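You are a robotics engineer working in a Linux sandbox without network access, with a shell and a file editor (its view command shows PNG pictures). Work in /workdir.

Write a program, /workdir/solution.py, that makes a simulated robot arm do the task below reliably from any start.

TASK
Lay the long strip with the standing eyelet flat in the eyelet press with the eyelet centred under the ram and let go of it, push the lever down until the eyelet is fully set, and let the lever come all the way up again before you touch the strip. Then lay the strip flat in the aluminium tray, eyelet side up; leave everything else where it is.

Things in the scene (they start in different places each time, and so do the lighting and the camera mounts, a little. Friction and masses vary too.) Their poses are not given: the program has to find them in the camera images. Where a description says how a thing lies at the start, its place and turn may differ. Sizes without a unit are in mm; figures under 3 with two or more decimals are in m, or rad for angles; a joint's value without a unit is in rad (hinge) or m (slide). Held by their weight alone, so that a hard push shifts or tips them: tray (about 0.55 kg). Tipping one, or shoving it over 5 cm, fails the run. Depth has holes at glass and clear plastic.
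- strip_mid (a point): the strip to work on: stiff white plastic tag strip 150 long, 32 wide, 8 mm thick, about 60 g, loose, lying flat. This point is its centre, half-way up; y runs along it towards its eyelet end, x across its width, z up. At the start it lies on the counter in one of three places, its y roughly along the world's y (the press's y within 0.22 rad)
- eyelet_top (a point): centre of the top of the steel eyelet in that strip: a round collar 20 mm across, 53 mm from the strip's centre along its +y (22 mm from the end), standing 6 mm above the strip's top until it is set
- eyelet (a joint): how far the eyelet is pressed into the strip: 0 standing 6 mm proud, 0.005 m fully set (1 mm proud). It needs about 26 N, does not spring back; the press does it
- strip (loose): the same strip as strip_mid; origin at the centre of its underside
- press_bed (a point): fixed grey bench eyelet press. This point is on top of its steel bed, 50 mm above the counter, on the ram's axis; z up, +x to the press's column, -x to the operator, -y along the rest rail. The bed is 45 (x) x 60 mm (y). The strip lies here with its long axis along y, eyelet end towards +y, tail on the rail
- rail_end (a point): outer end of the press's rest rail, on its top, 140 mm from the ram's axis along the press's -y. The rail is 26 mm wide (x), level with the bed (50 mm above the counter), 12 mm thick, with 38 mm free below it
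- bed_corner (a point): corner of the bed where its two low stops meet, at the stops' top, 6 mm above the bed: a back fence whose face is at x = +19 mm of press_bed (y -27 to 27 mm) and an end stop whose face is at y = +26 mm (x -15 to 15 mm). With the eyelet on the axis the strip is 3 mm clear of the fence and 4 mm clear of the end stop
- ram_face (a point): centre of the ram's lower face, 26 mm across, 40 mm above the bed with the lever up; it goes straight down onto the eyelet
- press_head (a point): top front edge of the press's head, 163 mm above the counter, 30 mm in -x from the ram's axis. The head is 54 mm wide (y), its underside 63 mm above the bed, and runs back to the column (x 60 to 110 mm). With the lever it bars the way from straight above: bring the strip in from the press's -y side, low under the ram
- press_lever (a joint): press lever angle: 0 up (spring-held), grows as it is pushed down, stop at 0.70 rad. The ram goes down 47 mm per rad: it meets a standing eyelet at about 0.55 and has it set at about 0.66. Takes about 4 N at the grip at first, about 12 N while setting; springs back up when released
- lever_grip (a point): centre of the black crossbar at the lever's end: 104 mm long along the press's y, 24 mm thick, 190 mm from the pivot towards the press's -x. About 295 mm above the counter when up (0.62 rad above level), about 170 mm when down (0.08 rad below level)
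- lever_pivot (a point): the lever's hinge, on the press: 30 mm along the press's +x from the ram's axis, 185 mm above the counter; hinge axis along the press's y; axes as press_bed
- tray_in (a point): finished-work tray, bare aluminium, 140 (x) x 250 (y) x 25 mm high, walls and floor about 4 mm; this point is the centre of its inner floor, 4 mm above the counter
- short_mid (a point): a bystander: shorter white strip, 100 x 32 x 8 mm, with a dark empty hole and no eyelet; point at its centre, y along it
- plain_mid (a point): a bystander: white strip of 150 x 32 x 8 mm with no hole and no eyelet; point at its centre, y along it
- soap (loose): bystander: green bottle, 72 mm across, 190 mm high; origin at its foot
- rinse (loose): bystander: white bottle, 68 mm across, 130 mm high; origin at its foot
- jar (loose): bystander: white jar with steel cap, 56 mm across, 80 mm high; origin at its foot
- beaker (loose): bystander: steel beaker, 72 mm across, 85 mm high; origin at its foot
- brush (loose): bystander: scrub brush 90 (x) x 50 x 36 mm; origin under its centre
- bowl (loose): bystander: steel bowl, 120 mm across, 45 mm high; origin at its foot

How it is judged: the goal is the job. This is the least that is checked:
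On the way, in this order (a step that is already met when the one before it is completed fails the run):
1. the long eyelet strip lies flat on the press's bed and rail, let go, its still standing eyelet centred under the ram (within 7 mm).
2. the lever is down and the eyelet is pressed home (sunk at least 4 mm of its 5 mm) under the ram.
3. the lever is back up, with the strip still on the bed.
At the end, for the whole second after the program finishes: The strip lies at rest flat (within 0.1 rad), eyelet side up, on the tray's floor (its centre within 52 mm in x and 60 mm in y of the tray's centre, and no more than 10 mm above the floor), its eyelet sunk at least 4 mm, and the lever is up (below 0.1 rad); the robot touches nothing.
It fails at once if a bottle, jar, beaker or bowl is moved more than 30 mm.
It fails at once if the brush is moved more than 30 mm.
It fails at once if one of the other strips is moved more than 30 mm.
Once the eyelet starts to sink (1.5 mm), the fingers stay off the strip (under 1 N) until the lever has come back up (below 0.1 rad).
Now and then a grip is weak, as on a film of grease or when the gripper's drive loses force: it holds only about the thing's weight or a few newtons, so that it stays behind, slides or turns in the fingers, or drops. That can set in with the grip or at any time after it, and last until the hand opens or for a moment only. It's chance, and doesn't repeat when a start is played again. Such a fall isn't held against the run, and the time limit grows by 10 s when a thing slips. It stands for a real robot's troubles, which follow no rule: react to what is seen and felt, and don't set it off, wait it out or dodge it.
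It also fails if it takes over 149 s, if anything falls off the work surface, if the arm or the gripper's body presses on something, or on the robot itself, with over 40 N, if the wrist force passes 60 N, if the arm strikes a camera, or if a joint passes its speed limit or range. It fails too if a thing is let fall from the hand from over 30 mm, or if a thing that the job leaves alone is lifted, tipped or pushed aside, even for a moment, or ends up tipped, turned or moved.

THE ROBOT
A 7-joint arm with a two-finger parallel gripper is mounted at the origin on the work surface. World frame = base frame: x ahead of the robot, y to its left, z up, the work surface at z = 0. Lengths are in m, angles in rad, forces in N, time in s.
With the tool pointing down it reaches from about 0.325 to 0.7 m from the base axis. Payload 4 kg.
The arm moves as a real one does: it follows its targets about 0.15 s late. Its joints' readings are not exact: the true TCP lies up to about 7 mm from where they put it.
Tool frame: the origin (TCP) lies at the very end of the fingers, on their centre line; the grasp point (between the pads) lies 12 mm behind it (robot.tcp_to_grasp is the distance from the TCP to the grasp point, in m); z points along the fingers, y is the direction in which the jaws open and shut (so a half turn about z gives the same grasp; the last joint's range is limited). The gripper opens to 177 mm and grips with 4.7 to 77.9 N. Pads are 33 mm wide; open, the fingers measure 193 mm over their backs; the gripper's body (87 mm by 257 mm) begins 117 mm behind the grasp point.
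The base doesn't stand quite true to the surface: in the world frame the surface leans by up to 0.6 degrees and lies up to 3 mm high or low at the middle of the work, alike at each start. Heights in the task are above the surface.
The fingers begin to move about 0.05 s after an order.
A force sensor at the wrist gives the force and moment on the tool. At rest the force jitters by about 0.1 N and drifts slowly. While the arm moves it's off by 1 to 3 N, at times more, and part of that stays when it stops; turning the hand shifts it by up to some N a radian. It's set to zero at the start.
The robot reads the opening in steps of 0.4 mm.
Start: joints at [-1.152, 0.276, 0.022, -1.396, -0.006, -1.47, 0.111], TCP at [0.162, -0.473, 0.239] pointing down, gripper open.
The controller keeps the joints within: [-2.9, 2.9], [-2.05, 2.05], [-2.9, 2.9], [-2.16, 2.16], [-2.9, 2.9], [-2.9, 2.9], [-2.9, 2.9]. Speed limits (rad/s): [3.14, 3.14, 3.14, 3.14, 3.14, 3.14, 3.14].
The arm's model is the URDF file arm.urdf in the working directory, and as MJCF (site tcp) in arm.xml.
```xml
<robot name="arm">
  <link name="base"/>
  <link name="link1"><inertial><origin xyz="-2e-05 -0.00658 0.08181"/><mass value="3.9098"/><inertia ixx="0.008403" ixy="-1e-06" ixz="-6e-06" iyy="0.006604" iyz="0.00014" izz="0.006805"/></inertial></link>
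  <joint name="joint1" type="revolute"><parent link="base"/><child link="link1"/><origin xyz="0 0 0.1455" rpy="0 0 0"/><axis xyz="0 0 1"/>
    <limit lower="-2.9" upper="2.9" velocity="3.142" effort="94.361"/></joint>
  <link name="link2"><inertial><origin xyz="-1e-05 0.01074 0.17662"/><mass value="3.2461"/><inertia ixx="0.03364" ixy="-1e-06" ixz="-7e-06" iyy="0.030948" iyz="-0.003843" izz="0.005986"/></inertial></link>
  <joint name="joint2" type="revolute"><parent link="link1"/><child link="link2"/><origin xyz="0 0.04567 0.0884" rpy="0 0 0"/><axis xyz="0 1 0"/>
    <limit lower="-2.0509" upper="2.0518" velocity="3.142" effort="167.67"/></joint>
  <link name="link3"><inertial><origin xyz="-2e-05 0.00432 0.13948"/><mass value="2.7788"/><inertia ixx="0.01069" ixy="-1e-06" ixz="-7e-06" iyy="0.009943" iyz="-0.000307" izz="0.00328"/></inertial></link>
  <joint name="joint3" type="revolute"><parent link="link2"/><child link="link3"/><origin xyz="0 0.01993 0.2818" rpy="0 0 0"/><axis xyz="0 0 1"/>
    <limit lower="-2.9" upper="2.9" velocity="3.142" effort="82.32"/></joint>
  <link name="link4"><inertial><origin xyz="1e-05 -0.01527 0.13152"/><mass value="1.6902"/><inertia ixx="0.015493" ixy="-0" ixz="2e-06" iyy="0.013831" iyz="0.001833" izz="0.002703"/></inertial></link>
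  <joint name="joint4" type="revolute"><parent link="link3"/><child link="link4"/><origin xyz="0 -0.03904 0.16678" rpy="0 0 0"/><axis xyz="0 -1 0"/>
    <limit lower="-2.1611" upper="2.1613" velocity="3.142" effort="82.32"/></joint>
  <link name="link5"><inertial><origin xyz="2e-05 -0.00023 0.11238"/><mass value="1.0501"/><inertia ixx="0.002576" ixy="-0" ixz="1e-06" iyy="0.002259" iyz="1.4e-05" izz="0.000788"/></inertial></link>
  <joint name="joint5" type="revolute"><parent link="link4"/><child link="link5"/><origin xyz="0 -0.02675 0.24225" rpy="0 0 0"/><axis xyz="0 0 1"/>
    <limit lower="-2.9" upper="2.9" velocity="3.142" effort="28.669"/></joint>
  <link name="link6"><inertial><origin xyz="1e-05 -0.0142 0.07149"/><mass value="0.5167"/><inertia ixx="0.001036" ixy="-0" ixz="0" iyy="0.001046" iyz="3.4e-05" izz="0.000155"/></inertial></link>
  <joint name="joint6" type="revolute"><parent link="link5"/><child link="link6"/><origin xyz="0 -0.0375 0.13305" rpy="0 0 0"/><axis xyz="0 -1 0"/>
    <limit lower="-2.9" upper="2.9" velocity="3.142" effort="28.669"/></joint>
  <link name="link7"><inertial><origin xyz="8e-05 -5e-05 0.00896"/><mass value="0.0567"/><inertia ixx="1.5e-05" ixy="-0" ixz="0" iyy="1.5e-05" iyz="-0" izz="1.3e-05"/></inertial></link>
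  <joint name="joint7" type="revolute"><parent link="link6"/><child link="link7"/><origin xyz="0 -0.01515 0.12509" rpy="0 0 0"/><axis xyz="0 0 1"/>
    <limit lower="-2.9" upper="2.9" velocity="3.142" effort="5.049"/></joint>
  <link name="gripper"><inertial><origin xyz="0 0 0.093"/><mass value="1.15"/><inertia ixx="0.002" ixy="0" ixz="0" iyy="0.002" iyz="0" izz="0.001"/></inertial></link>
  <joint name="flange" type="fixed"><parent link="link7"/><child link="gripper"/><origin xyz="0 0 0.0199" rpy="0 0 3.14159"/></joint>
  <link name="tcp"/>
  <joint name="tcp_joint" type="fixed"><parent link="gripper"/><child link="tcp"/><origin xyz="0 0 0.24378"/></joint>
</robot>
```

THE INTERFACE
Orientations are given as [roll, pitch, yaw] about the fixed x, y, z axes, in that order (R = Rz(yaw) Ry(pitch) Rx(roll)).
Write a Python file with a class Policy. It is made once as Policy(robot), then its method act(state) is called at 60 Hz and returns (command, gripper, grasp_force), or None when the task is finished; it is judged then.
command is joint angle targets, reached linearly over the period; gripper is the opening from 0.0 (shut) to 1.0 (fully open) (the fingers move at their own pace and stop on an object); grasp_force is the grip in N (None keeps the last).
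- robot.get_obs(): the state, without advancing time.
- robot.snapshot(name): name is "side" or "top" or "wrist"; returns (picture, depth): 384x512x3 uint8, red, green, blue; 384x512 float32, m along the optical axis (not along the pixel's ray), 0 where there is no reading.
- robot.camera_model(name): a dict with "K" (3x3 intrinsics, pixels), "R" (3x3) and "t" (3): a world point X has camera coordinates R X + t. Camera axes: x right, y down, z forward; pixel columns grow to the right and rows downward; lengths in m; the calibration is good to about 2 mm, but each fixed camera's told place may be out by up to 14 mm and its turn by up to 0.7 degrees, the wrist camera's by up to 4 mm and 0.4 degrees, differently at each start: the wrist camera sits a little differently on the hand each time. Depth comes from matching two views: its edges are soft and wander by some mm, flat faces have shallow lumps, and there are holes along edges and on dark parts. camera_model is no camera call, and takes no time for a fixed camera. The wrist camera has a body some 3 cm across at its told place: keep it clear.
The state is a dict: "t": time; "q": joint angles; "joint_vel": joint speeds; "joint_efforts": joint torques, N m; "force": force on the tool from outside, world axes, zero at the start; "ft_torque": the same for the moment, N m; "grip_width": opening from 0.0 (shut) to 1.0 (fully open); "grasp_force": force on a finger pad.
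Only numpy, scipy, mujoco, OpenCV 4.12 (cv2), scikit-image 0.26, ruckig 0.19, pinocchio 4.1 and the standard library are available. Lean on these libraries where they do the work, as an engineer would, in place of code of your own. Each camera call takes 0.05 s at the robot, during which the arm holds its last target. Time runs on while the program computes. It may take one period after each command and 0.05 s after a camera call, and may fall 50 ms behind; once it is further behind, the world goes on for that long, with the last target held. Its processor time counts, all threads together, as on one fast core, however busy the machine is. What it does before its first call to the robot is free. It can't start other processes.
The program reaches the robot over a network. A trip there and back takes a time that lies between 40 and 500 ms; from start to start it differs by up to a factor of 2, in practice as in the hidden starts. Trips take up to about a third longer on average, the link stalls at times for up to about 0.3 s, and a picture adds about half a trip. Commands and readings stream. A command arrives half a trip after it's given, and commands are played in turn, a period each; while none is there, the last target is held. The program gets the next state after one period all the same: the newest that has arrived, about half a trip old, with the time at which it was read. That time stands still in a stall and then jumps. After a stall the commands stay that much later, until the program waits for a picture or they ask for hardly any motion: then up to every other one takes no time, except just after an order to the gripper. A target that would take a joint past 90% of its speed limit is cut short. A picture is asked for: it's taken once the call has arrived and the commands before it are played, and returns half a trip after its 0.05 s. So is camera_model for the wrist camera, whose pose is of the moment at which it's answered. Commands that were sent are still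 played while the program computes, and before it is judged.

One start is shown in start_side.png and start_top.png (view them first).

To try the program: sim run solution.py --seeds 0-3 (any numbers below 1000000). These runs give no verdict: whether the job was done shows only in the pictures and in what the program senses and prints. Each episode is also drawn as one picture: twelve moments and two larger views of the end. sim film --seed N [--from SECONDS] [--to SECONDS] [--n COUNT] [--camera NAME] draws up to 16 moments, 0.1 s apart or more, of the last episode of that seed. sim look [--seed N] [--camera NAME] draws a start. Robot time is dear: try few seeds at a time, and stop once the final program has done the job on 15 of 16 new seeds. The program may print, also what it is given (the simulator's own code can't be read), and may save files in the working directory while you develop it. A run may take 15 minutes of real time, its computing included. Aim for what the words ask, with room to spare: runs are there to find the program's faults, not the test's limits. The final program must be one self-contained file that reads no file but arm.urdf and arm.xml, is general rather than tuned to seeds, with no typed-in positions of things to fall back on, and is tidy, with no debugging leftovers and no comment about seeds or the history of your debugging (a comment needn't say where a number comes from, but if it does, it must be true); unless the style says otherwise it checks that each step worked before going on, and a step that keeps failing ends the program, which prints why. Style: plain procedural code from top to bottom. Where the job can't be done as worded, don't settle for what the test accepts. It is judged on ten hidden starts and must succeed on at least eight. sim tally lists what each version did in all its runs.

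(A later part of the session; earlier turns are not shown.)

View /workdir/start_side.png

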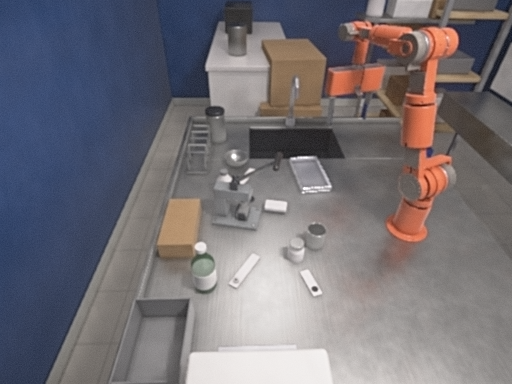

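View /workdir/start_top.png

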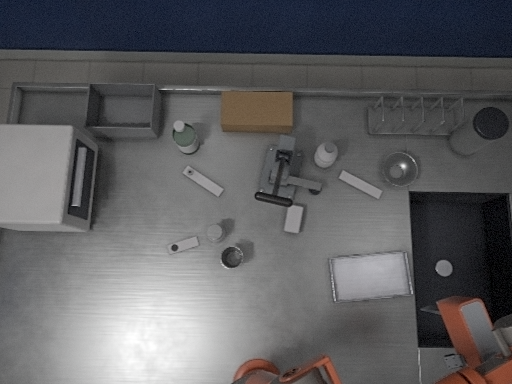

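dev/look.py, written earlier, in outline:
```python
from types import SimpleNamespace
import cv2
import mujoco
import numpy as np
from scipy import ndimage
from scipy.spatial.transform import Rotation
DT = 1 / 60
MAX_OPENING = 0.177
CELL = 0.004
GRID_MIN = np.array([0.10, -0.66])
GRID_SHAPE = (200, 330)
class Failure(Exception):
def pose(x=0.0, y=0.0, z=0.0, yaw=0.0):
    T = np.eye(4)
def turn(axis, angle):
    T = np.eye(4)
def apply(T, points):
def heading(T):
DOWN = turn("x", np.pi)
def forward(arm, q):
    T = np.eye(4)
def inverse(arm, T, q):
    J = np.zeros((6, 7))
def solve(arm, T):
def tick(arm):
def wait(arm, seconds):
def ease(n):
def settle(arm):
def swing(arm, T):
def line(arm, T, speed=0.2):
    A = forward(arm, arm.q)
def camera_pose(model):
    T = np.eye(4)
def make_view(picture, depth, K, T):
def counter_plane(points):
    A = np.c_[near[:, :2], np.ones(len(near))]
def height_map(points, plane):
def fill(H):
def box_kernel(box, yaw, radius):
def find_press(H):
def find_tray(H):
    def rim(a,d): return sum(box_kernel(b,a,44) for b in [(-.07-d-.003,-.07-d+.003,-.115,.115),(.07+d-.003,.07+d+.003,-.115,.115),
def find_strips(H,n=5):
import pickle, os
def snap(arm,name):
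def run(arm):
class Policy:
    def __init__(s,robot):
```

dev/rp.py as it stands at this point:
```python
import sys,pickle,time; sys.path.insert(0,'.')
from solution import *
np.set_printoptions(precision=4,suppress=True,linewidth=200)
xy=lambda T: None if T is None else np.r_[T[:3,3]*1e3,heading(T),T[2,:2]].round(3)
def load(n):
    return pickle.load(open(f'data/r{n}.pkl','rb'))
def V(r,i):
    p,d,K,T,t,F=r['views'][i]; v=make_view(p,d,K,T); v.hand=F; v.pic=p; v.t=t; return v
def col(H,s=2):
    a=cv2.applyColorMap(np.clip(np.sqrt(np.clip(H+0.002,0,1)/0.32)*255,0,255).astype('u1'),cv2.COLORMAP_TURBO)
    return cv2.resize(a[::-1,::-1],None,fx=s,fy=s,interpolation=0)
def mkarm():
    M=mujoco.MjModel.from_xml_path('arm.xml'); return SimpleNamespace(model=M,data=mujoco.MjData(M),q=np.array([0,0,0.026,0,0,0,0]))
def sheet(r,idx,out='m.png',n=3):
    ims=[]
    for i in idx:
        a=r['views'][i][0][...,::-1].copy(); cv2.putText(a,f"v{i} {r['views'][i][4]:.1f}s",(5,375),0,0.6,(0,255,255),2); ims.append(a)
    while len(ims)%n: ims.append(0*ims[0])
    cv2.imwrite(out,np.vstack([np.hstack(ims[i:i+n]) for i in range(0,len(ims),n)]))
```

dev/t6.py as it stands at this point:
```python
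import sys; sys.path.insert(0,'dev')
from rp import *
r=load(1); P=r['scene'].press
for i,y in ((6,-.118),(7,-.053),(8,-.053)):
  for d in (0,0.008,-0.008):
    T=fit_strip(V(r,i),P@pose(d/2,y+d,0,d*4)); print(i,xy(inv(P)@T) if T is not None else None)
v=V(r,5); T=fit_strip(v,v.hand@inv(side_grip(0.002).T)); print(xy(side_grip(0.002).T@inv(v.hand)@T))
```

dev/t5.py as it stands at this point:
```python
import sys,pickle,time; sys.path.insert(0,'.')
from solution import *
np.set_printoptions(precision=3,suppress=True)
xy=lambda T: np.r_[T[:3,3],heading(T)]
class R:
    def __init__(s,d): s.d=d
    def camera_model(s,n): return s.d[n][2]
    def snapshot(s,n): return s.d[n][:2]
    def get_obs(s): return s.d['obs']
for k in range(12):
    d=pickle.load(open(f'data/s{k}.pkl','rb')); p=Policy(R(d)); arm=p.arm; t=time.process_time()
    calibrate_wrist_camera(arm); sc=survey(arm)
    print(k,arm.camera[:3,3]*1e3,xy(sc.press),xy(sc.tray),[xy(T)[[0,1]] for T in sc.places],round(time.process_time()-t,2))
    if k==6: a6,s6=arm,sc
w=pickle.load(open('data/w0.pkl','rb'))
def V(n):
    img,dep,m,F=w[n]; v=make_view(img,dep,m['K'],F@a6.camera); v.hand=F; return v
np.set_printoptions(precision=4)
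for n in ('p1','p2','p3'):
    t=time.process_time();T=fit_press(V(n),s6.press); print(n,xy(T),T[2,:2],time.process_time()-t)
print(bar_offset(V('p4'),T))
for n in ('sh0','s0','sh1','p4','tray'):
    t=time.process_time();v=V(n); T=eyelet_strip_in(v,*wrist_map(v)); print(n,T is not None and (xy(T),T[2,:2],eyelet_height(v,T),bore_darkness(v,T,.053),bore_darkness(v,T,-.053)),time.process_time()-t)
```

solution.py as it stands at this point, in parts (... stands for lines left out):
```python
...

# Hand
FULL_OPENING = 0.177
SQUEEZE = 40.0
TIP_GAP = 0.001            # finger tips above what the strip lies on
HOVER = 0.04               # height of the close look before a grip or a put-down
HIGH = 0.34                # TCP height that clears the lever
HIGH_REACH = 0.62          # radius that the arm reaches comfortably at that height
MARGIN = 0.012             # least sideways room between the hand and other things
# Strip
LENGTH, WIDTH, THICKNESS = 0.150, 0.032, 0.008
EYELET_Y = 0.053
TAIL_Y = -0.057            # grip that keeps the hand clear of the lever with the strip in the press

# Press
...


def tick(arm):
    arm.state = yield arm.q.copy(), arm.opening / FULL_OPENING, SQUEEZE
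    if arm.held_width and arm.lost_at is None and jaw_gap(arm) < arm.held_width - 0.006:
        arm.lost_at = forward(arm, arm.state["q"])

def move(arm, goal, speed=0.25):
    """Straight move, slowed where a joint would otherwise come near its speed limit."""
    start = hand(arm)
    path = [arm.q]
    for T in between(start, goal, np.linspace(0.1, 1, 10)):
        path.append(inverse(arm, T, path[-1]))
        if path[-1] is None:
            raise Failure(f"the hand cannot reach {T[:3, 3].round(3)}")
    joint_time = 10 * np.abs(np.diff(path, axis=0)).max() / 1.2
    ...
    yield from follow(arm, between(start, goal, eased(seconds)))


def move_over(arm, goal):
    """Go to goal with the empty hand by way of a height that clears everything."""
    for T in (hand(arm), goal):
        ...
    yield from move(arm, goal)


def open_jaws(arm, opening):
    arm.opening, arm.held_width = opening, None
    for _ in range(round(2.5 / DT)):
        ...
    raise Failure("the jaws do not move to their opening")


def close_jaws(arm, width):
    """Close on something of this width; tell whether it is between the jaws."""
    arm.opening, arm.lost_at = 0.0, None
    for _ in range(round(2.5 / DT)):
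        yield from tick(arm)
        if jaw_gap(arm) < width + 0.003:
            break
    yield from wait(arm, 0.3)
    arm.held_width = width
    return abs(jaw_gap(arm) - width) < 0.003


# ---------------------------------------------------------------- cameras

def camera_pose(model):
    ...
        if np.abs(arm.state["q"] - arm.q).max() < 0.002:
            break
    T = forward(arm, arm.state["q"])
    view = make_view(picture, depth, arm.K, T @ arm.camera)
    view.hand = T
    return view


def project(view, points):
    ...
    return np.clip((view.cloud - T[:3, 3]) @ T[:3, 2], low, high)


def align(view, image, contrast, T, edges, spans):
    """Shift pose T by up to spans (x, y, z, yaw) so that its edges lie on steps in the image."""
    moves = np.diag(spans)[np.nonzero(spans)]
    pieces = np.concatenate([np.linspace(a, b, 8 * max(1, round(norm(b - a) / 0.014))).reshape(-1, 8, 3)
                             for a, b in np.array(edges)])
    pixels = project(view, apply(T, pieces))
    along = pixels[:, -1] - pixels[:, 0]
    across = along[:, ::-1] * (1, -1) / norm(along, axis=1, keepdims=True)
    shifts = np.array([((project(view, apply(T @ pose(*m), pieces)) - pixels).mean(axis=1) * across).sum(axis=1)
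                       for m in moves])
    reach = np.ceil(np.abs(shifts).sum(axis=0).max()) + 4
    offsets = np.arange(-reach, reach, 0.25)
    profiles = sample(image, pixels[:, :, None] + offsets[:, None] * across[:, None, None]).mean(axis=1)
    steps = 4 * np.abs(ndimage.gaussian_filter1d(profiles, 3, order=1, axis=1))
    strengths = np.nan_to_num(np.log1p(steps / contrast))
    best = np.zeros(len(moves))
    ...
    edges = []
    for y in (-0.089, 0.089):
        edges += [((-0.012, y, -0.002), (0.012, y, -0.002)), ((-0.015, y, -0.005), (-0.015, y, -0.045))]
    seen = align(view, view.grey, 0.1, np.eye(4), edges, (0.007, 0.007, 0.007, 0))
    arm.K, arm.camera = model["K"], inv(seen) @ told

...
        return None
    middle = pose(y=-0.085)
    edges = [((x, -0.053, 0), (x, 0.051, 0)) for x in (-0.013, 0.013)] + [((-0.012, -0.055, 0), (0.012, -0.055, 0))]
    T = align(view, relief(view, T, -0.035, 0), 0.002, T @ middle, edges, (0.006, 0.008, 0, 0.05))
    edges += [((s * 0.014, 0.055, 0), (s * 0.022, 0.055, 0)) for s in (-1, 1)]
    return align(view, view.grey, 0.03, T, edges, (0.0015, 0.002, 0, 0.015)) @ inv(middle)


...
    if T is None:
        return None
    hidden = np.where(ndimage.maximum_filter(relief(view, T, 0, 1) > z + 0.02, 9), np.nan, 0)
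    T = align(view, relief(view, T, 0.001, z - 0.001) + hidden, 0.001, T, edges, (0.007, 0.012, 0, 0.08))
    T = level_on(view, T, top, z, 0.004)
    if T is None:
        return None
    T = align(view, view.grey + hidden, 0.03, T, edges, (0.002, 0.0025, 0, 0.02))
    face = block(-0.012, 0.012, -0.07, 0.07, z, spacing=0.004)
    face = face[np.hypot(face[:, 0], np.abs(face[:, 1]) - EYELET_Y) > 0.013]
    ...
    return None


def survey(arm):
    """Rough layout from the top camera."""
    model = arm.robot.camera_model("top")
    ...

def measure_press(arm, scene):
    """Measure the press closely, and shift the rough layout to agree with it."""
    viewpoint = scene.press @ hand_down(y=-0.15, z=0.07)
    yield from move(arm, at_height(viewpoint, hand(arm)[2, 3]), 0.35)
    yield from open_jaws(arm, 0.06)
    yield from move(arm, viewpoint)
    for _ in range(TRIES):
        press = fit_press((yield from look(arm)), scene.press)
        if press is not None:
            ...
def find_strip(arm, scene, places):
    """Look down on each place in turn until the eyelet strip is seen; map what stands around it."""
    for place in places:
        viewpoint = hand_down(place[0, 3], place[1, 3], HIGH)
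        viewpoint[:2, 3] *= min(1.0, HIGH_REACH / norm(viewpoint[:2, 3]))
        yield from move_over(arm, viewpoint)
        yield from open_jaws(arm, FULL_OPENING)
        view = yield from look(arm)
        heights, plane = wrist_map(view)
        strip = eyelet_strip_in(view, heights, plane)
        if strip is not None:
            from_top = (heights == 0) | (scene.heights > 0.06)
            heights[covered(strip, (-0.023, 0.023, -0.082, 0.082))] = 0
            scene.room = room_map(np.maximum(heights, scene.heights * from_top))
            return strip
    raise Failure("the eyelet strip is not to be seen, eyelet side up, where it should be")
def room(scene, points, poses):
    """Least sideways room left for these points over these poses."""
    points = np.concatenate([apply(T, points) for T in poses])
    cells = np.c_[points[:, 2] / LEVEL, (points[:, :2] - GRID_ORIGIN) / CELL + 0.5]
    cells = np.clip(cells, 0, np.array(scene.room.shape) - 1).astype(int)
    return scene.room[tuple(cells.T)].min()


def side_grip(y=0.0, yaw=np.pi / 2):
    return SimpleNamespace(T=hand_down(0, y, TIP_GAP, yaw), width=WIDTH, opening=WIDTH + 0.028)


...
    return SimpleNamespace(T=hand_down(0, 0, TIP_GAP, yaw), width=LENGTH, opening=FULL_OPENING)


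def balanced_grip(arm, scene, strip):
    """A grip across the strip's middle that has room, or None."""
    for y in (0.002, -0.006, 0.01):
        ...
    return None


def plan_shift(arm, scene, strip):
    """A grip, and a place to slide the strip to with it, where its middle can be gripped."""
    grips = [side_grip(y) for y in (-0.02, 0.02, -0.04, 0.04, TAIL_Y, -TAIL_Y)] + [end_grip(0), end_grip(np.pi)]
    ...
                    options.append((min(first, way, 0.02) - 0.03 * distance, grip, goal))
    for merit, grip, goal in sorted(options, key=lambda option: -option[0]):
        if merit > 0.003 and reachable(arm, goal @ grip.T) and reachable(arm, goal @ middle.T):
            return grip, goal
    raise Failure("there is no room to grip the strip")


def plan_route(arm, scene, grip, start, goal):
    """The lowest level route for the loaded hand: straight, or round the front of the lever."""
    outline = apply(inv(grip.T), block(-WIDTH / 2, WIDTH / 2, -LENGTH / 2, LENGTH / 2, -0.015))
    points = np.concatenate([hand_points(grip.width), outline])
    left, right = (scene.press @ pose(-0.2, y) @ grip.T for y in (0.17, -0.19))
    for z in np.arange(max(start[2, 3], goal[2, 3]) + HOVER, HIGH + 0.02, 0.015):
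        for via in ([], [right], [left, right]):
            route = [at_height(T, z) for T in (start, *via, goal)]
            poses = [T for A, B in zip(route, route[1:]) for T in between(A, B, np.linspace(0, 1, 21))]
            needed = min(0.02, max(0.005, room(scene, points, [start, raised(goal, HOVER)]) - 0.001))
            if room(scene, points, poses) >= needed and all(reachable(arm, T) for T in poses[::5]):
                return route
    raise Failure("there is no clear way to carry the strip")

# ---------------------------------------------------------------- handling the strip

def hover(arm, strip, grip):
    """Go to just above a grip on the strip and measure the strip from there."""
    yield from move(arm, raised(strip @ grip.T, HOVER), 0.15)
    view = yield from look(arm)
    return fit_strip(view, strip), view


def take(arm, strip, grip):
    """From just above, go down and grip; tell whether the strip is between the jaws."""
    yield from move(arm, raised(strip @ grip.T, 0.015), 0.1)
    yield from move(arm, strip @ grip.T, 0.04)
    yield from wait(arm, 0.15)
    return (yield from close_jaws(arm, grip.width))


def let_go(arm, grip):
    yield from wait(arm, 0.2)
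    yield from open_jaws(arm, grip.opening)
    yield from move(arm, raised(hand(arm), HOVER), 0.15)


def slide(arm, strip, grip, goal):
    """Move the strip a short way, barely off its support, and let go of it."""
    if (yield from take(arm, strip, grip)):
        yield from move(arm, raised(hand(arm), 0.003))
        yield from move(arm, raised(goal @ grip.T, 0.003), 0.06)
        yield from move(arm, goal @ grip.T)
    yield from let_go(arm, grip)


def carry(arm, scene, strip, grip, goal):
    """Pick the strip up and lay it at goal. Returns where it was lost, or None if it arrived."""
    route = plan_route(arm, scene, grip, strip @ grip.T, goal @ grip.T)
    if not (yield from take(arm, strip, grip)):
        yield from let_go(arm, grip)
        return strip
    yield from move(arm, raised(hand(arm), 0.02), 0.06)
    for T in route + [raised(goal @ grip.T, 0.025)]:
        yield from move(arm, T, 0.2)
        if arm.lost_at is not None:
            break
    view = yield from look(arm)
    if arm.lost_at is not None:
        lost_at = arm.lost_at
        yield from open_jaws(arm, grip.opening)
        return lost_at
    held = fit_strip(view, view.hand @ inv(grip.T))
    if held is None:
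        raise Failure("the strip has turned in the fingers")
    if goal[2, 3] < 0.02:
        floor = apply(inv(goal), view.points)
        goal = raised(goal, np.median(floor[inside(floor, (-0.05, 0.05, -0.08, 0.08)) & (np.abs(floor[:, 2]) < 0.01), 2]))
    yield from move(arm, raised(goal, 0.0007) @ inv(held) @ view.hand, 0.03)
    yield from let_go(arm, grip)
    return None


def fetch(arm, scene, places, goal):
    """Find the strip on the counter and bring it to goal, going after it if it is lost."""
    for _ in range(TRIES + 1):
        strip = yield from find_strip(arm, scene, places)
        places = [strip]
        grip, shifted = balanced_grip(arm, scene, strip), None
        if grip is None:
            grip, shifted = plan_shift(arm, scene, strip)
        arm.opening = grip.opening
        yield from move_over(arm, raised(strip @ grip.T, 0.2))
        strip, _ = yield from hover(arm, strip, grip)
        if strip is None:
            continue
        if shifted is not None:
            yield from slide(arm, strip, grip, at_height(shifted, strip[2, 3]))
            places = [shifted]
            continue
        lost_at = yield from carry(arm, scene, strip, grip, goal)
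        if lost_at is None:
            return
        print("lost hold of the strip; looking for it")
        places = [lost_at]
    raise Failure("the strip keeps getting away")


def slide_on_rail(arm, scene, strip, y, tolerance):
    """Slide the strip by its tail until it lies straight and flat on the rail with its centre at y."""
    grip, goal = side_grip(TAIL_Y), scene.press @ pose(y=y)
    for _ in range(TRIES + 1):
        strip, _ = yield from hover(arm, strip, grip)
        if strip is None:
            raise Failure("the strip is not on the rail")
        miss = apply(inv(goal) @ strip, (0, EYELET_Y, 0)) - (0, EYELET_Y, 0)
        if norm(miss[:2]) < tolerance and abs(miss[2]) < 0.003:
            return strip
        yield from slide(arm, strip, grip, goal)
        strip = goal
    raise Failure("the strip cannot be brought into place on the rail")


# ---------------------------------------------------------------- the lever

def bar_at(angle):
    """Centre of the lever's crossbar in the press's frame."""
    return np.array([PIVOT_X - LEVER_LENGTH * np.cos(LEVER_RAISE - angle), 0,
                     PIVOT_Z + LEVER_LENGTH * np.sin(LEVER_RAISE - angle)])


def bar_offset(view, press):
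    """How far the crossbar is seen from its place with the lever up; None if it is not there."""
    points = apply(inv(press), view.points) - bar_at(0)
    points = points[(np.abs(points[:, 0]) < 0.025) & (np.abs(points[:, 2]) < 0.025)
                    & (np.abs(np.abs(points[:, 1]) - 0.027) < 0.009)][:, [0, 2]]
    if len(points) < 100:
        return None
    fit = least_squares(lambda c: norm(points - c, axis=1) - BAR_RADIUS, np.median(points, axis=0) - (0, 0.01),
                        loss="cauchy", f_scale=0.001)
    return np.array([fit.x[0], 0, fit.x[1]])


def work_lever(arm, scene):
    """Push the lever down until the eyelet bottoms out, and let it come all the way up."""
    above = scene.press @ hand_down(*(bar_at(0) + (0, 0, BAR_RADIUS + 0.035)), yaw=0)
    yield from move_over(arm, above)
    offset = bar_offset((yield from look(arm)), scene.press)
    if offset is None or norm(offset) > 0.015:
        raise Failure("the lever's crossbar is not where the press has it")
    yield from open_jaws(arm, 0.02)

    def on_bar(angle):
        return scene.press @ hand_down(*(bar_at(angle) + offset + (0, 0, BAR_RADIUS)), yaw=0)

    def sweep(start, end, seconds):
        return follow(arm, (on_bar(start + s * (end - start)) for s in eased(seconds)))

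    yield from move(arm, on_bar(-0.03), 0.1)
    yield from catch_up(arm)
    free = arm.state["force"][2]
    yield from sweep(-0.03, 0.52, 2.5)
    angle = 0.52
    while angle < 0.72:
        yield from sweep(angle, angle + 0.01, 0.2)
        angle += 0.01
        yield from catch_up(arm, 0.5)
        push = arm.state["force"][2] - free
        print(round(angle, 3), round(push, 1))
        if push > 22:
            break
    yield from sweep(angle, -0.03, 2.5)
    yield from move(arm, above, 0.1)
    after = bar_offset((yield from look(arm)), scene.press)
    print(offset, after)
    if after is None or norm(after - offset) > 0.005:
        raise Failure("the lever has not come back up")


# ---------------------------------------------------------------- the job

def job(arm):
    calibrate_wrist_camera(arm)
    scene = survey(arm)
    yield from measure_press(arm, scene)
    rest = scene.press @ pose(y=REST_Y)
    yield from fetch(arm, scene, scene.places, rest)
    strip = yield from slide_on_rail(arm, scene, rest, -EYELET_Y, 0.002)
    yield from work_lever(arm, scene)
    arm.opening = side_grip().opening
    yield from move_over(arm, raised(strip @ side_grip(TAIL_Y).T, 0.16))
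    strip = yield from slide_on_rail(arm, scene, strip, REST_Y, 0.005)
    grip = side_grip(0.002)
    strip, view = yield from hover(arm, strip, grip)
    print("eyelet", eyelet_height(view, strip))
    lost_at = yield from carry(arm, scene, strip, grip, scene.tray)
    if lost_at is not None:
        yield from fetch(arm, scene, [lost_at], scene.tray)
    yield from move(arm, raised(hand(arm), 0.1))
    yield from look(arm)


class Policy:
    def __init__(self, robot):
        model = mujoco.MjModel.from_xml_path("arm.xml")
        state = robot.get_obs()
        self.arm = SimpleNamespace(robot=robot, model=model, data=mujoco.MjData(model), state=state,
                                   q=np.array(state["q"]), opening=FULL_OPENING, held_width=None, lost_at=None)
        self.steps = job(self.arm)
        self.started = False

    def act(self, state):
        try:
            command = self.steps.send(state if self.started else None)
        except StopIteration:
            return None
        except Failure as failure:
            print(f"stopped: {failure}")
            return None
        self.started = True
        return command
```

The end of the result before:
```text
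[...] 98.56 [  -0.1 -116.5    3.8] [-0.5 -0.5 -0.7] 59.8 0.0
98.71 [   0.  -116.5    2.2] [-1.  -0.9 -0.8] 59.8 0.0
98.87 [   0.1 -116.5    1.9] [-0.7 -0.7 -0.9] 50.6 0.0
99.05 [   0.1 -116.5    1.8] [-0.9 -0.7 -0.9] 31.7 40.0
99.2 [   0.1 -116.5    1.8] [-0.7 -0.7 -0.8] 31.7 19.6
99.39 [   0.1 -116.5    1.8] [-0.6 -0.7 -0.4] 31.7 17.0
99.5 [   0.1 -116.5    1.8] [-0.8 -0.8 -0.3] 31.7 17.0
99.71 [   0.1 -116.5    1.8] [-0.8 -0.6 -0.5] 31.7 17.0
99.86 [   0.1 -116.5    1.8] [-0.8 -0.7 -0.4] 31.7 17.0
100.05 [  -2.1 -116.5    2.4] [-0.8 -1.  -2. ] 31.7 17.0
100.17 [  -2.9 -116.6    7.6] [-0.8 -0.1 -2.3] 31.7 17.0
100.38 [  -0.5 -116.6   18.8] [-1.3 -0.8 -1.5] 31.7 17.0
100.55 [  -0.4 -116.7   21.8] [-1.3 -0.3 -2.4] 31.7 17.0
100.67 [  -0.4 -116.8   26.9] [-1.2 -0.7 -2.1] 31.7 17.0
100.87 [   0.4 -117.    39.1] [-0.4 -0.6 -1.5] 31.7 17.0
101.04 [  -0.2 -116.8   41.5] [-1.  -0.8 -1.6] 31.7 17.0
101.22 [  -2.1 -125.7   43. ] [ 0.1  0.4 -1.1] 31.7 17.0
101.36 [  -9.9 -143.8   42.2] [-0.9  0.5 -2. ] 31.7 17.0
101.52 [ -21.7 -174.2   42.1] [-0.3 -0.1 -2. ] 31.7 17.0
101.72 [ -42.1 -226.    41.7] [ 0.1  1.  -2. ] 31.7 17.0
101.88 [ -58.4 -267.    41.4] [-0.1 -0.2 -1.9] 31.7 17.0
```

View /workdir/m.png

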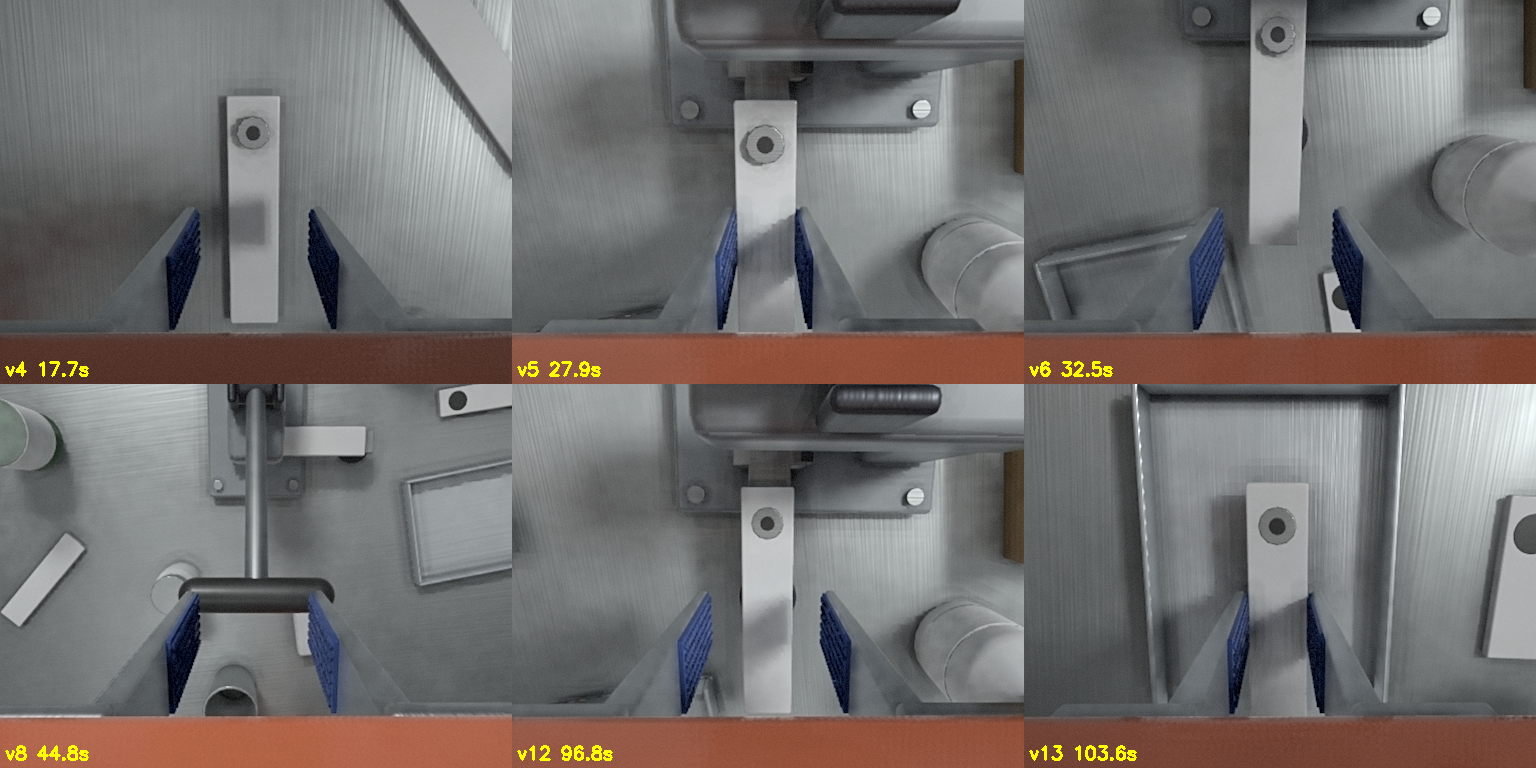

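```bash
cd /workdir; python - <<'E'
s=open('solution.py').read()
def rep(a,b):
    global s
    assert s.count(a)==1,(s.count(a),a)
    s=s.replace(a,b)
def cut(a,b,new):
    global s
    i=s.index(a); j=s.index(b,i); s=s[:i]+new+s[j:]
rep("SQUEEZE = 40.0\n","SIDE_OPENING = 0.060\nFIRM, LIGHT = 40.0, 8.0    # grip forces\n")
rep("arm.opening / FULL_OPENING, SQUEEZE","arm.opening / FULL_OPENING, arm.squeeze")
rep("opening=FULL_OPENING, held_width=None, lost_at=None)","opening=FULL_OPENING, squeeze=FIRM,\n                                   held_width=None, lost_at=None)")
cut("def move_over","def open_jaws",'''def overhead(T):
    """The pose nearest to straight above T that is high enough to clear everything."""
    T = at_height(T, HIGH)
    T[:2, 3] *= min(1.0, HIGH_REACH / norm(T[:2, 3]))
    return T


def move_over(arm, goal):
    """Take the empty hand, its jaws narrowed, over everything to a goal at least ABOVE high."""
    if hand(arm)[2, 3] < ABOVE - 0.01:
        yield from move(arm, at_height(hand(arm), ABOVE))
    arm.opening = SIDE_OPENING
    for T in (overhead(hand(arm)), overhead(goal), goal):
        yield from move(arm, T, 0.35)


''')
rep('''    start = hand(arm)
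    path = [arm.q]
''','''    start = hand(arm)
    if np.allclose(start, goal, atol=1e-4):
        return
    path = [arm.q]
''')
rep("HIGH = 0.34 ","ABOVE = 0.21               # TCP height that clears everything but the lever\nHIGH = 0.34 ")
cut("def close_jaws","# ------",'''def close_jaws(arm, width):
    """Close on something of this width; tell whether it is firmly between the jaws."""
    arm.opening, arm.squeeze, arm.lost_at = 0.0, FIRM, None
    for _ in range(round(2.5 / DT)):
        yield from tick(arm)
        if jaw_gap(arm) < width + 0.003:
            break
    yield from wait(arm, 0.35)
    arm.held_width = width
    return abs(jaw_gap(arm) - width) < 0.003 and arm.state["grasp_force"] > 0.7 * FIRM


''')
rep("def align(view, image, contrast, T, edges, spans):","def align(view, image, contrast, blur, T, edges, spans):")
rep('''so that its edges lie on steps in the image."""''','''so that its edges lie on steps in the image.

    Steps count once they pass contrast per pixel; blur is their softness in pixels.
    """''')
rep("gaussian_filter1d(profiles, 3, order=1, axis=1)","gaussian_filter1d(profiles, 4 * blur, order=1, axis=1, truncate=2.5)")
rep("max()) + 4\n","max()) + 6\n")
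rep("view.grey, 0.1, np.eye(4)","view.grey, 0.1, 0.75, np.eye(4)")
rep("-0.035, 0), 0.002, T @ middle","-0.035, 0), 0.002, 2.0, T @ middle")
rep("view.grey, 0.03, T, edges, (0.0015","view.grey, 0.03, 0.75, T, edges, (0.0015")
rep("+ hidden, 0.001, T,","+ hidden, 0.001, 2.0, T,")
rep("view.grey + hidden, 0.03, T, edges, (0.002, 0.0025, 0, 0.02)","view.grey + hidden, 0.03, 0.75, T, edges, (0.002, 0.0025, 0, 0.03)")
rep("yield from open_jaws(arm, 0.06)\n","")
rep('''    viewpoint = scene.press @ hand_down(y=-0.15, z=0.07)
''','''    viewpoint = scene.press @ hand_down(y=-0.15, z=0.07)
    arm.opening = SIDE_OPENING
''')
rep("0.35)\n        yield from move(arm, viewpoint)","0.35)\n    yield from move(arm, viewpoint)")
rep('''        viewpoint = hand_down(place[0, 3], place[1, 3], HIGH)
        viewpoint[:2, 3] *= min(1.0, HIGH_REACH / norm(viewpoint[:2, 3]))
        yield from move_over(arm, viewpoint)
        yield from open_jaws(arm, FULL_OPENING)
''','''        yield from move_over(arm, overhead(hand_down(*place[:2, 3])))
        yield from open_jaws(arm, FULL_OPENING)
''')
rep("scene.room = room_map(np.maximum(heights, scene.heights * from_top))","scene.room, scene.counter = room_map(np.maximum(heights, scene.heights * from_top)), plane")
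rep('''    cells = np.c_[points[:, 2] / LEVEL,''','''    heights = points[:, 2] - points[:, :2] @ scene.counter[:2] - scene.counter[2]
    cells = np.c_[heights / LEVEL,''')
rep("opening=WIDTH + 0.028","opening=SIDE_OPENING")
cut("def balanced_grip","def plan_shift",'''def carrying_grip(arm, scene, strip, offsets, margin):
    """The first grip across the strip, at one of these offsets from its middle, that has room."""
    for y in offsets:
        grip = side_grip(y)
        if not reachable(arm, strip @ grip.T):
            grip = side_grip(y, -np.pi / 2)
        if reachable(arm, strip @ grip.T) and room(scene, hand_points(grip.opening), [strip @ grip.T]) > margin:
            return grip
    return None


''')
rep('''            return grip, goal
    raise Failure("there is no room to grip the strip")
''','''            return grip, goal
    return None, None


def plan_grip(arm, scene, strip):
    """How to grip the strip, and where to slide it first if there is no room at its middle."""
    grip, shifted = carrying_grip(arm, scene, strip, (BALANCE_Y, -0.006, 0.01), MARGIN), None
    if grip is None and slope(strip) < 0.04:
        grip, shifted = plan_shift(arm, scene, strip)
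    if grip is None:
        grip = carrying_grip(arm, scene, strip, (BALANCE_Y, 0.01, -0.01, -0.02, -0.03, -0.04, TAIL_Y), MARGIN / 2)
    if grip is None:
        raise Failure("there is no room to grip the strip")
    return grip, shifted
''')
rep("TAIL_Y = -0.057 ","BALANCE_Y = 0.002          # grip for carrying: the eyelet makes its end a little heavier\nTAIL_Y = -0.057 ")
cut("def hover(","# ---------------------------------------------------------------- the lever",'''def hover(arm, strip, grip):
    """Go to just above a grip on the strip and measure the strip from there."""
    arm.opening = grip.opening
    yield from move(arm, raised(strip @ grip.T, HOVER), 0.15)
    view = yield from look(arm)
    return fit_strip(view, strip), view


def take(arm, strip, grip):
    """From just above, go down and grip, once more if it feels wrong; tell whether the strip is held."""
    yield from move(arm, raised(strip @ grip.T, 0.015), 0.1)
    yield from move(arm, strip @ grip.T, 0.04)
    yield from wait(arm, 0.15)
    for _ in range(2):
        if (yield from close_jaws(arm, grip.width)):
            return True
        print(f"poor grip: {1000 * jaw_gap(arm):.0f} mm, {arm.state['grasp_force']:.0f} N")
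        yield from open_jaws(arm, grip.opening)
    return False


def let_go(arm, grip):
    yield from wait(arm, 0.2)
    yield from open_jaws(arm, grip.opening)
    yield from move(arm, raised(hand(arm), HOVER), 0.15)


def slide(arm, strip, grip, goal):
    """Move the strip a short way, barely off its support. Returns where it should now be."""
    if (yield from take(arm, strip, grip)):
        yield from move(arm, raised(hand(arm), 0.003))
        yield from move(arm, raised(goal @ grip.T, 0.003), 0.06)
        yield from move(arm, goal @ grip.T)
        yield from catch_up(arm)
        strip = goal if arm.lost_at is None else at_height(arm.lost_at @ inv(grip.T), strip[2, 3])
    yield from let_go(arm, grip)
    return strip


def put_down(arm, view, grip, goal):
    """Lower the held strip onto goal, allowing for how view shows it to sit in the fingers."""
    expected = view.hand @ inv(grip.T)
    held = fit_strip(view, expected, window=0.025)
    straight = held is not None and slope(inv(expected) @ held) < 0.04
    _, along, up = (inv(expected) @ held)[:3, 3] if held is not None else (0, 0, 0)
    target = goal @ pose(0, -along, 0.0005 - up * straight) @ grip.T
    yield from move(arm, raised(target, 0.02), 0.2 if straight else 0.08)
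    if not straight:
        print("the strip has turned in the fingers; levelling it on its support")
        arm.squeeze = LIGHT
    yield from move(arm, target, 0.035 if straight else 0.015)


def carry(arm, scene, strip, grip, goal):
    """Pick the strip up and lay it at goal. Returns None, or else the place where it got away."""
    route = plan_route(arm, scene, grip, strip @ grip.T, goal @ grip.T)
    if not (yield from take(arm, strip, grip)):
        return strip
    yield from move(arm, raised(hand(arm), 0.02), 0.06)
    yield from catch_up(arm)
    for T in route:
        if arm.lost_at is None:
            yield from move(arm, T, 0.2)
    if arm.lost_at is None:
        view = yield from look(arm)
        yield from tick(arm)
    if arm.lost_at is not None:
        print("lost hold of the strip")
        arm.held_width = None
        return strip if norm((arm.lost_at - strip)[:3, 3]) < 0.025 else arm.lost_at
    if goal is scene.tray:
        floor = apply(inv(goal), view.points)
        goal = raised(goal, np.median(floor[inside(floor, (-0.05, 0.05, -0.08, 0.08)) & (np.abs(floor[:, 2]) < 0.012), 2]))
    yield from put_down(arm, view, grip, goal)
    yield from let_go(arm, grip)
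    return None


def bring(arm, scene, strip, grip, goal):
    """Carry the strip from under the hand to goal, gripping again if it stays behind.

    Returns the place to look for it afterwards.
    """
    for _ in range(TRIES):
        seen, _ = yield from hover(arm, strip, grip)
        if seen is None:
            break
        strip = yield from carry(arm, scene, seen, grip, goal)
        if strip is not seen:
            break
    return goal if strip is None else strip


def fetch(arm, scene, strip, goal):
    """Bring the strip that find_strip has just found to goal. Returns the place to look for it afterwards."""
    grip, shifted = plan_grip(arm, scene, strip)
    yield from move_over(arm, at_height(strip @ grip.T, ABOVE))
    if shifted is None:
        return (yield from bring(arm, scene, strip, grip, goal))
    seen, _ = yield from hover(arm, strip, grip)
    if seen is None:
        return strip
    return (yield from slide(arm, seen, grip, at_height(shifted, seen[2, 3])))


def slide_on_rail(arm, scene, strip, y, tolerance):
    """Slide the strip by its tail until it lies flat and straight with its centre at the press's y.

    Returns its measured pose, or None if it is not on the rail.
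    """
    grip, goal = side_grip(TAIL_Y), scene.press @ pose(y=y)
    for _ in range(TRIES + 1):
        seen, view = yield from hover(arm, strip, grip)
        strip = strip_on_rail(view, scene) if seen is None else seen
        if strip is None:
            return None
        miss = apply(inv(goal) @ strip, (0, EYELET_Y, 0)) - (0, EYELET_Y, 0)
        if norm(miss[:2]) < tolerance and abs(miss[2]) < 0.003 and abs(heading(inv(goal) @ strip)) < 0.05:
            return strip
        strip = yield from slide(arm, strip, grip, goal)
    raise Failure("the strip cannot be brought into place on the rail")


''')
rep('''def survey(arm):''','''def strip_on_rail(view, scene):
    """Pose of the strip, wherever along the rail it lies; None if it is not there."""
    points = apply(inv(scene.press), view.points)
    points = points[inside(points, (-0.02, 0.02, -0.23, -0.03)) & (np.abs(points[:, 2] - THICKNESS) < 0.003)]
    if len(points) < 500:
        return None
    return fit_strip(view, scene.press @ pose(np.median(points[:, 0]), np.percentile(points[:, 1], 1) + LENGTH / 2))


def survey(arm):''')
cut("def work_lever","class Policy",'''def work_lever(arm, scene):
    """Push the lever down until the eyelet bottoms out, and let it come all the way up."""
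    above = at_height(scene.press @ hand_down(bar_at(0)[0], yaw=0), HIGH)
    yield from move_over(arm, above)
    offset = bar_offset((yield from look(arm)), scene.press)
    if offset is None or norm(offset) > 0.015:
        raise Failure("the lever's crossbar is not where the press has it")

    def on_bar(angle):
        rolled = BAR_RADIUS * (0.35 - angle)    # the bar rolls under the finger tips
        return scene.press @ hand_down(*(bar_at(angle) + offset + (rolled, 0, BAR_RADIUS)), yaw=0)

    def push(start, end, seconds):
        yield from follow(arm, (on_bar(start + s * (end - start)) for s in eased(seconds)))
        yield from catch_up(arm, 0.3)
        return arm.state["force"][2]

    arm.opening, arm.squeeze = 0.02, FIRM
    yield from move(arm, on_bar(-0.04), 0.1)
    free = arm.state["force"][2]
    angle = 0.62
    setting = yield from push(-0.04, angle, 3.0)
    bottomed = False
    for target in (0.68, 0.695, 0.71, 0.725):
        force = yield from push(angle, target, 0.3 + 12 * (target - angle))
        print('lever', target, round(setting - free, 1), round(force - free, 1), arm.state['force'].round(1))
        angle, bottomed = target, force > setting + 7 or force > free + 25
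        if bottomed:
            break
    yield from follow(arm, (on_bar(angle - s * (angle + 0.04)) for s in eased(2.5)))
    arm.opening = SIDE_OPENING
    yield from move(arm, above, 0.1)
    after = bar_offset((yield from look(arm)), scene.press)
    if after is None or norm(after - offset) > 0.005:
        raise Failure("the lever has not come back up")
    if not bottomed:
        raise Failure("the lever went down without the eyelet bottoming out")


# ---------------------------------------------------------------- the job

def load_press(arm, scene):
    """Bring the strip from the counter to lie under the ram, let go. Returns its pose."""
    rest, places = scene.press @ pose(y=REST_Y), scene.places
    for _ in range(TRIES + 1):
        strip = yield from find_strip(arm, scene, places)
        places = [(yield from fetch(arm, scene, strip, rest))]
        if places[0] is rest:
            strip = yield from slide_on_rail(arm, scene, rest, -EYELET_Y, 0.002)
            if strip is not None:
                return strip
    raise Failure("the strip keeps getting away on its way to the press")


def set_eyelet(arm, scene, strip):
    """Press, slide the strip out and check the eyelet. Returns the strip's pose, None if it got away."""
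    for _ in range(2):
        yield from work_lever(arm, scene)
        yield from move_over(arm, at_height(strip @ side_grip(TAIL_Y).T, ABOVE))
        strip = yield from slide_on_rail(arm, scene, strip, REST_Y, 0.005)
        if strip is None:
            return None
        proud = eyelet_height(arm.view, strip)
        print(f"the eyelet stands {1000 * proud:.1f} mm proud")
        if proud < 0.002:
            return strip
        strip = yield from slide_on_rail(arm, scene, strip, -EYELET_Y, 0.002)
        if strip is None:
            break
    raise Failure("the eyelet does not set")


def in_tray(scene, strip):
    x, y, z = (inv(scene.tray) @ strip)[:3, 3]
    return abs(x) < 0.04 and abs(y) < 0.045 and z < 0.007 and slope(strip) < 0.04


def fill_tray(arm, scene, strip):
    """Lay the strip in the tray, and see that it lies flat there with its eyelet up."""
    place = scene.press @ pose(y=REST_Y)
    if strip is not None:
        place = yield from bring(arm, scene, strip, side_grip(BALANCE_Y), scene.tray)
    for _ in range(TRIES):
        strip = yield from find_strip(arm, scene, [place])
        if in_tray(scene, strip):
            return
        place = yield from fetch(arm, scene, strip, scene.tray)
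    raise Failure("the strip keeps getting away on its way to the tray")


def job(arm):
    calibrate_wrist_camera(arm)
    scene = survey(arm)
    yield from measure_press(arm, scene)
    strip = yield from load_press(arm, scene)
    strip = yield from set_eyelet(arm, scene, strip)
    yield from fill_tray(arm, scene, strip)
    print("done: the strip lies in the tray with its eyelet set")


''')
rep('''    view = make_view(picture, depth, arm.K, T @ arm.camera)
    view.hand = T
    return view
''','''    arm.view = make_view(picture, depth, arm.K, T @ arm.camera)
    arm.view.hand = T
    return arm.view
''')
open('solution.py','w').write(s)
E
cat > dev/t6.py <<'E'
import sys; sys.path.insert(0,'dev')
from rp import *
rng=np.random.default_rng(0)
def trial(v,G,name):
    out=[]
    for _ in range(8):
        T=fit_strip(v,G@pose(*rng.uniform(-1,1,4)*[.004,.008,.003,.04]))
        if T is not None: out.append(xy(inv(G)@T)[:4])
    out=np.array(out); print(name,len(out),np.median(out,0),np.ptp(out,axis=0))
for n,items in ((1,((6,-.118),(7,-.053),(8,-.053))),(2,((6,-.118),(7,-.053),(10,-.053),(11,-.118),(12,-.118)))):
  r=load(n); P=r['scene'].press
  for i,y in items:
    trial(V(r,i),P@pose(y=y),(n,i)); T=strip_on_rail(V(r,i),r['scene']); print('      rail',xy(inv(P)@T) if T is not None else None)
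for i in (5,13):
    v=V(r,i); trial(v,v.hand@inv(side_grip(0.002).T),i)
E
python dev/t6.py; python dev/t5.py | tail -9
```

```text
(1, 6) 8 [-0.5265 -0.0685  0.1685 -0.002 ] [0.039 0.067 0.005 0.001]
      rail [  -0.549 -118.079    0.168   -0.002    0.       0.001]
(1, 7) 8 [ 0.2665 -0.238   0.764  -0.0015] [0.056 0.062 0.003 0.001]
      rail [  0.312 -53.245   0.763  -0.003   0.     -0.   ]
(1, 8) 8 [-0.7125  3.672   0.765   0.004 ] [0.044 0.065 0.008 0.002]
      rail [ -0.709 -49.36    0.763   0.004   0.     -0.001]
(2, 6) 8 [-1.5585 -0.2025  0.163  -0.025 ] [0.039 0.094 0.004 0.001]
      rail [  -1.54  -118.198    0.16    -0.024   -0.       0.002]
(2, 7) 8 [0.2995 0.0515 0.6995 0.    ] [0.035 0.096 0.001 0.001]
      rail [  0.304 -52.937   0.699   0.      0.     -0.001]
(2, 10) 8 [ 0.1835 -0.1725  0.542   0.001 ] [0.045 0.084 0.007 0.001]
      rail [  0.199 -53.173   0.542   0.      0.      0.   ]
(2, 11) 8 [-0.4605  0.426   0.29    0.013 ] [0.031 0.068 0.003 0.   ]
      rail [  -0.482 -117.586    0.29     0.013    0.       0.005]
(2, 12) 8 [ 0.107  -0.2175  0.739   0.012 ] [0.042 0.057 0.006 0.   ]
      rail [   0.097 -118.203    0.741    0.012    0.       0.005]
5 8 [-0.2165  0.1975 -0.2075  0.003 ] [0.379 0.086 0.007 0.009]
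13 8 [ 0.1035  0.819  -0.0915  0.011 ] [0.128 0.065 0.014 0.002]
p1 [ 0.6071  0.0082  0.0506 -0.0573] [ 0.0001 -0.0061] 0.18567089099999912
p2 [ 0.6079  0.0079  0.051  -0.0565] [-0.    -0.008] 0.466039631000001
p3 [ 0.6072  0.0094  0.0505 -0.0525] [-0.0001 -0.0072] 0.4777399130000006
[0.0025 0.     0.0017]
sh0 (array([ 0.654 ,  0.2313,  0.0002, -0.0422]), array([ 0.    , -0.0049]), np.float64(0.005739136452162481), np.float64(1.2658223689466608), np.float64(0.01549405008439475)) 0.7243249789999986
s0 (array([ 0.6545,  0.2321,  0.001 , -0.0408]), array([-0.    , -0.0073]), np.float64(0.006035084571435428), np.float64(1.2212293153439937), np.float64(-0.016908551862912624)) 0.7425598849999986
sh1 (array([ 0.655 ,  0.2317,  0.0004, -0.0382]), array([-0.    , -0.0015]), np.float64(0.006193743785246949), np.float64(1.2759885357710945), np.float64(0.031616582190511444)) 0.7450445670000008
p4 (array([ 0.6521,  0.2349, -0.0005, -0.0413]), array([-0.    ,  0.0005]), np.float64(0.006065096466773744), np.float64(1.3920754352364026), np.float64(0.060317094421829864)) 0.7366485790000006
tray False 0.9052270559999993
```

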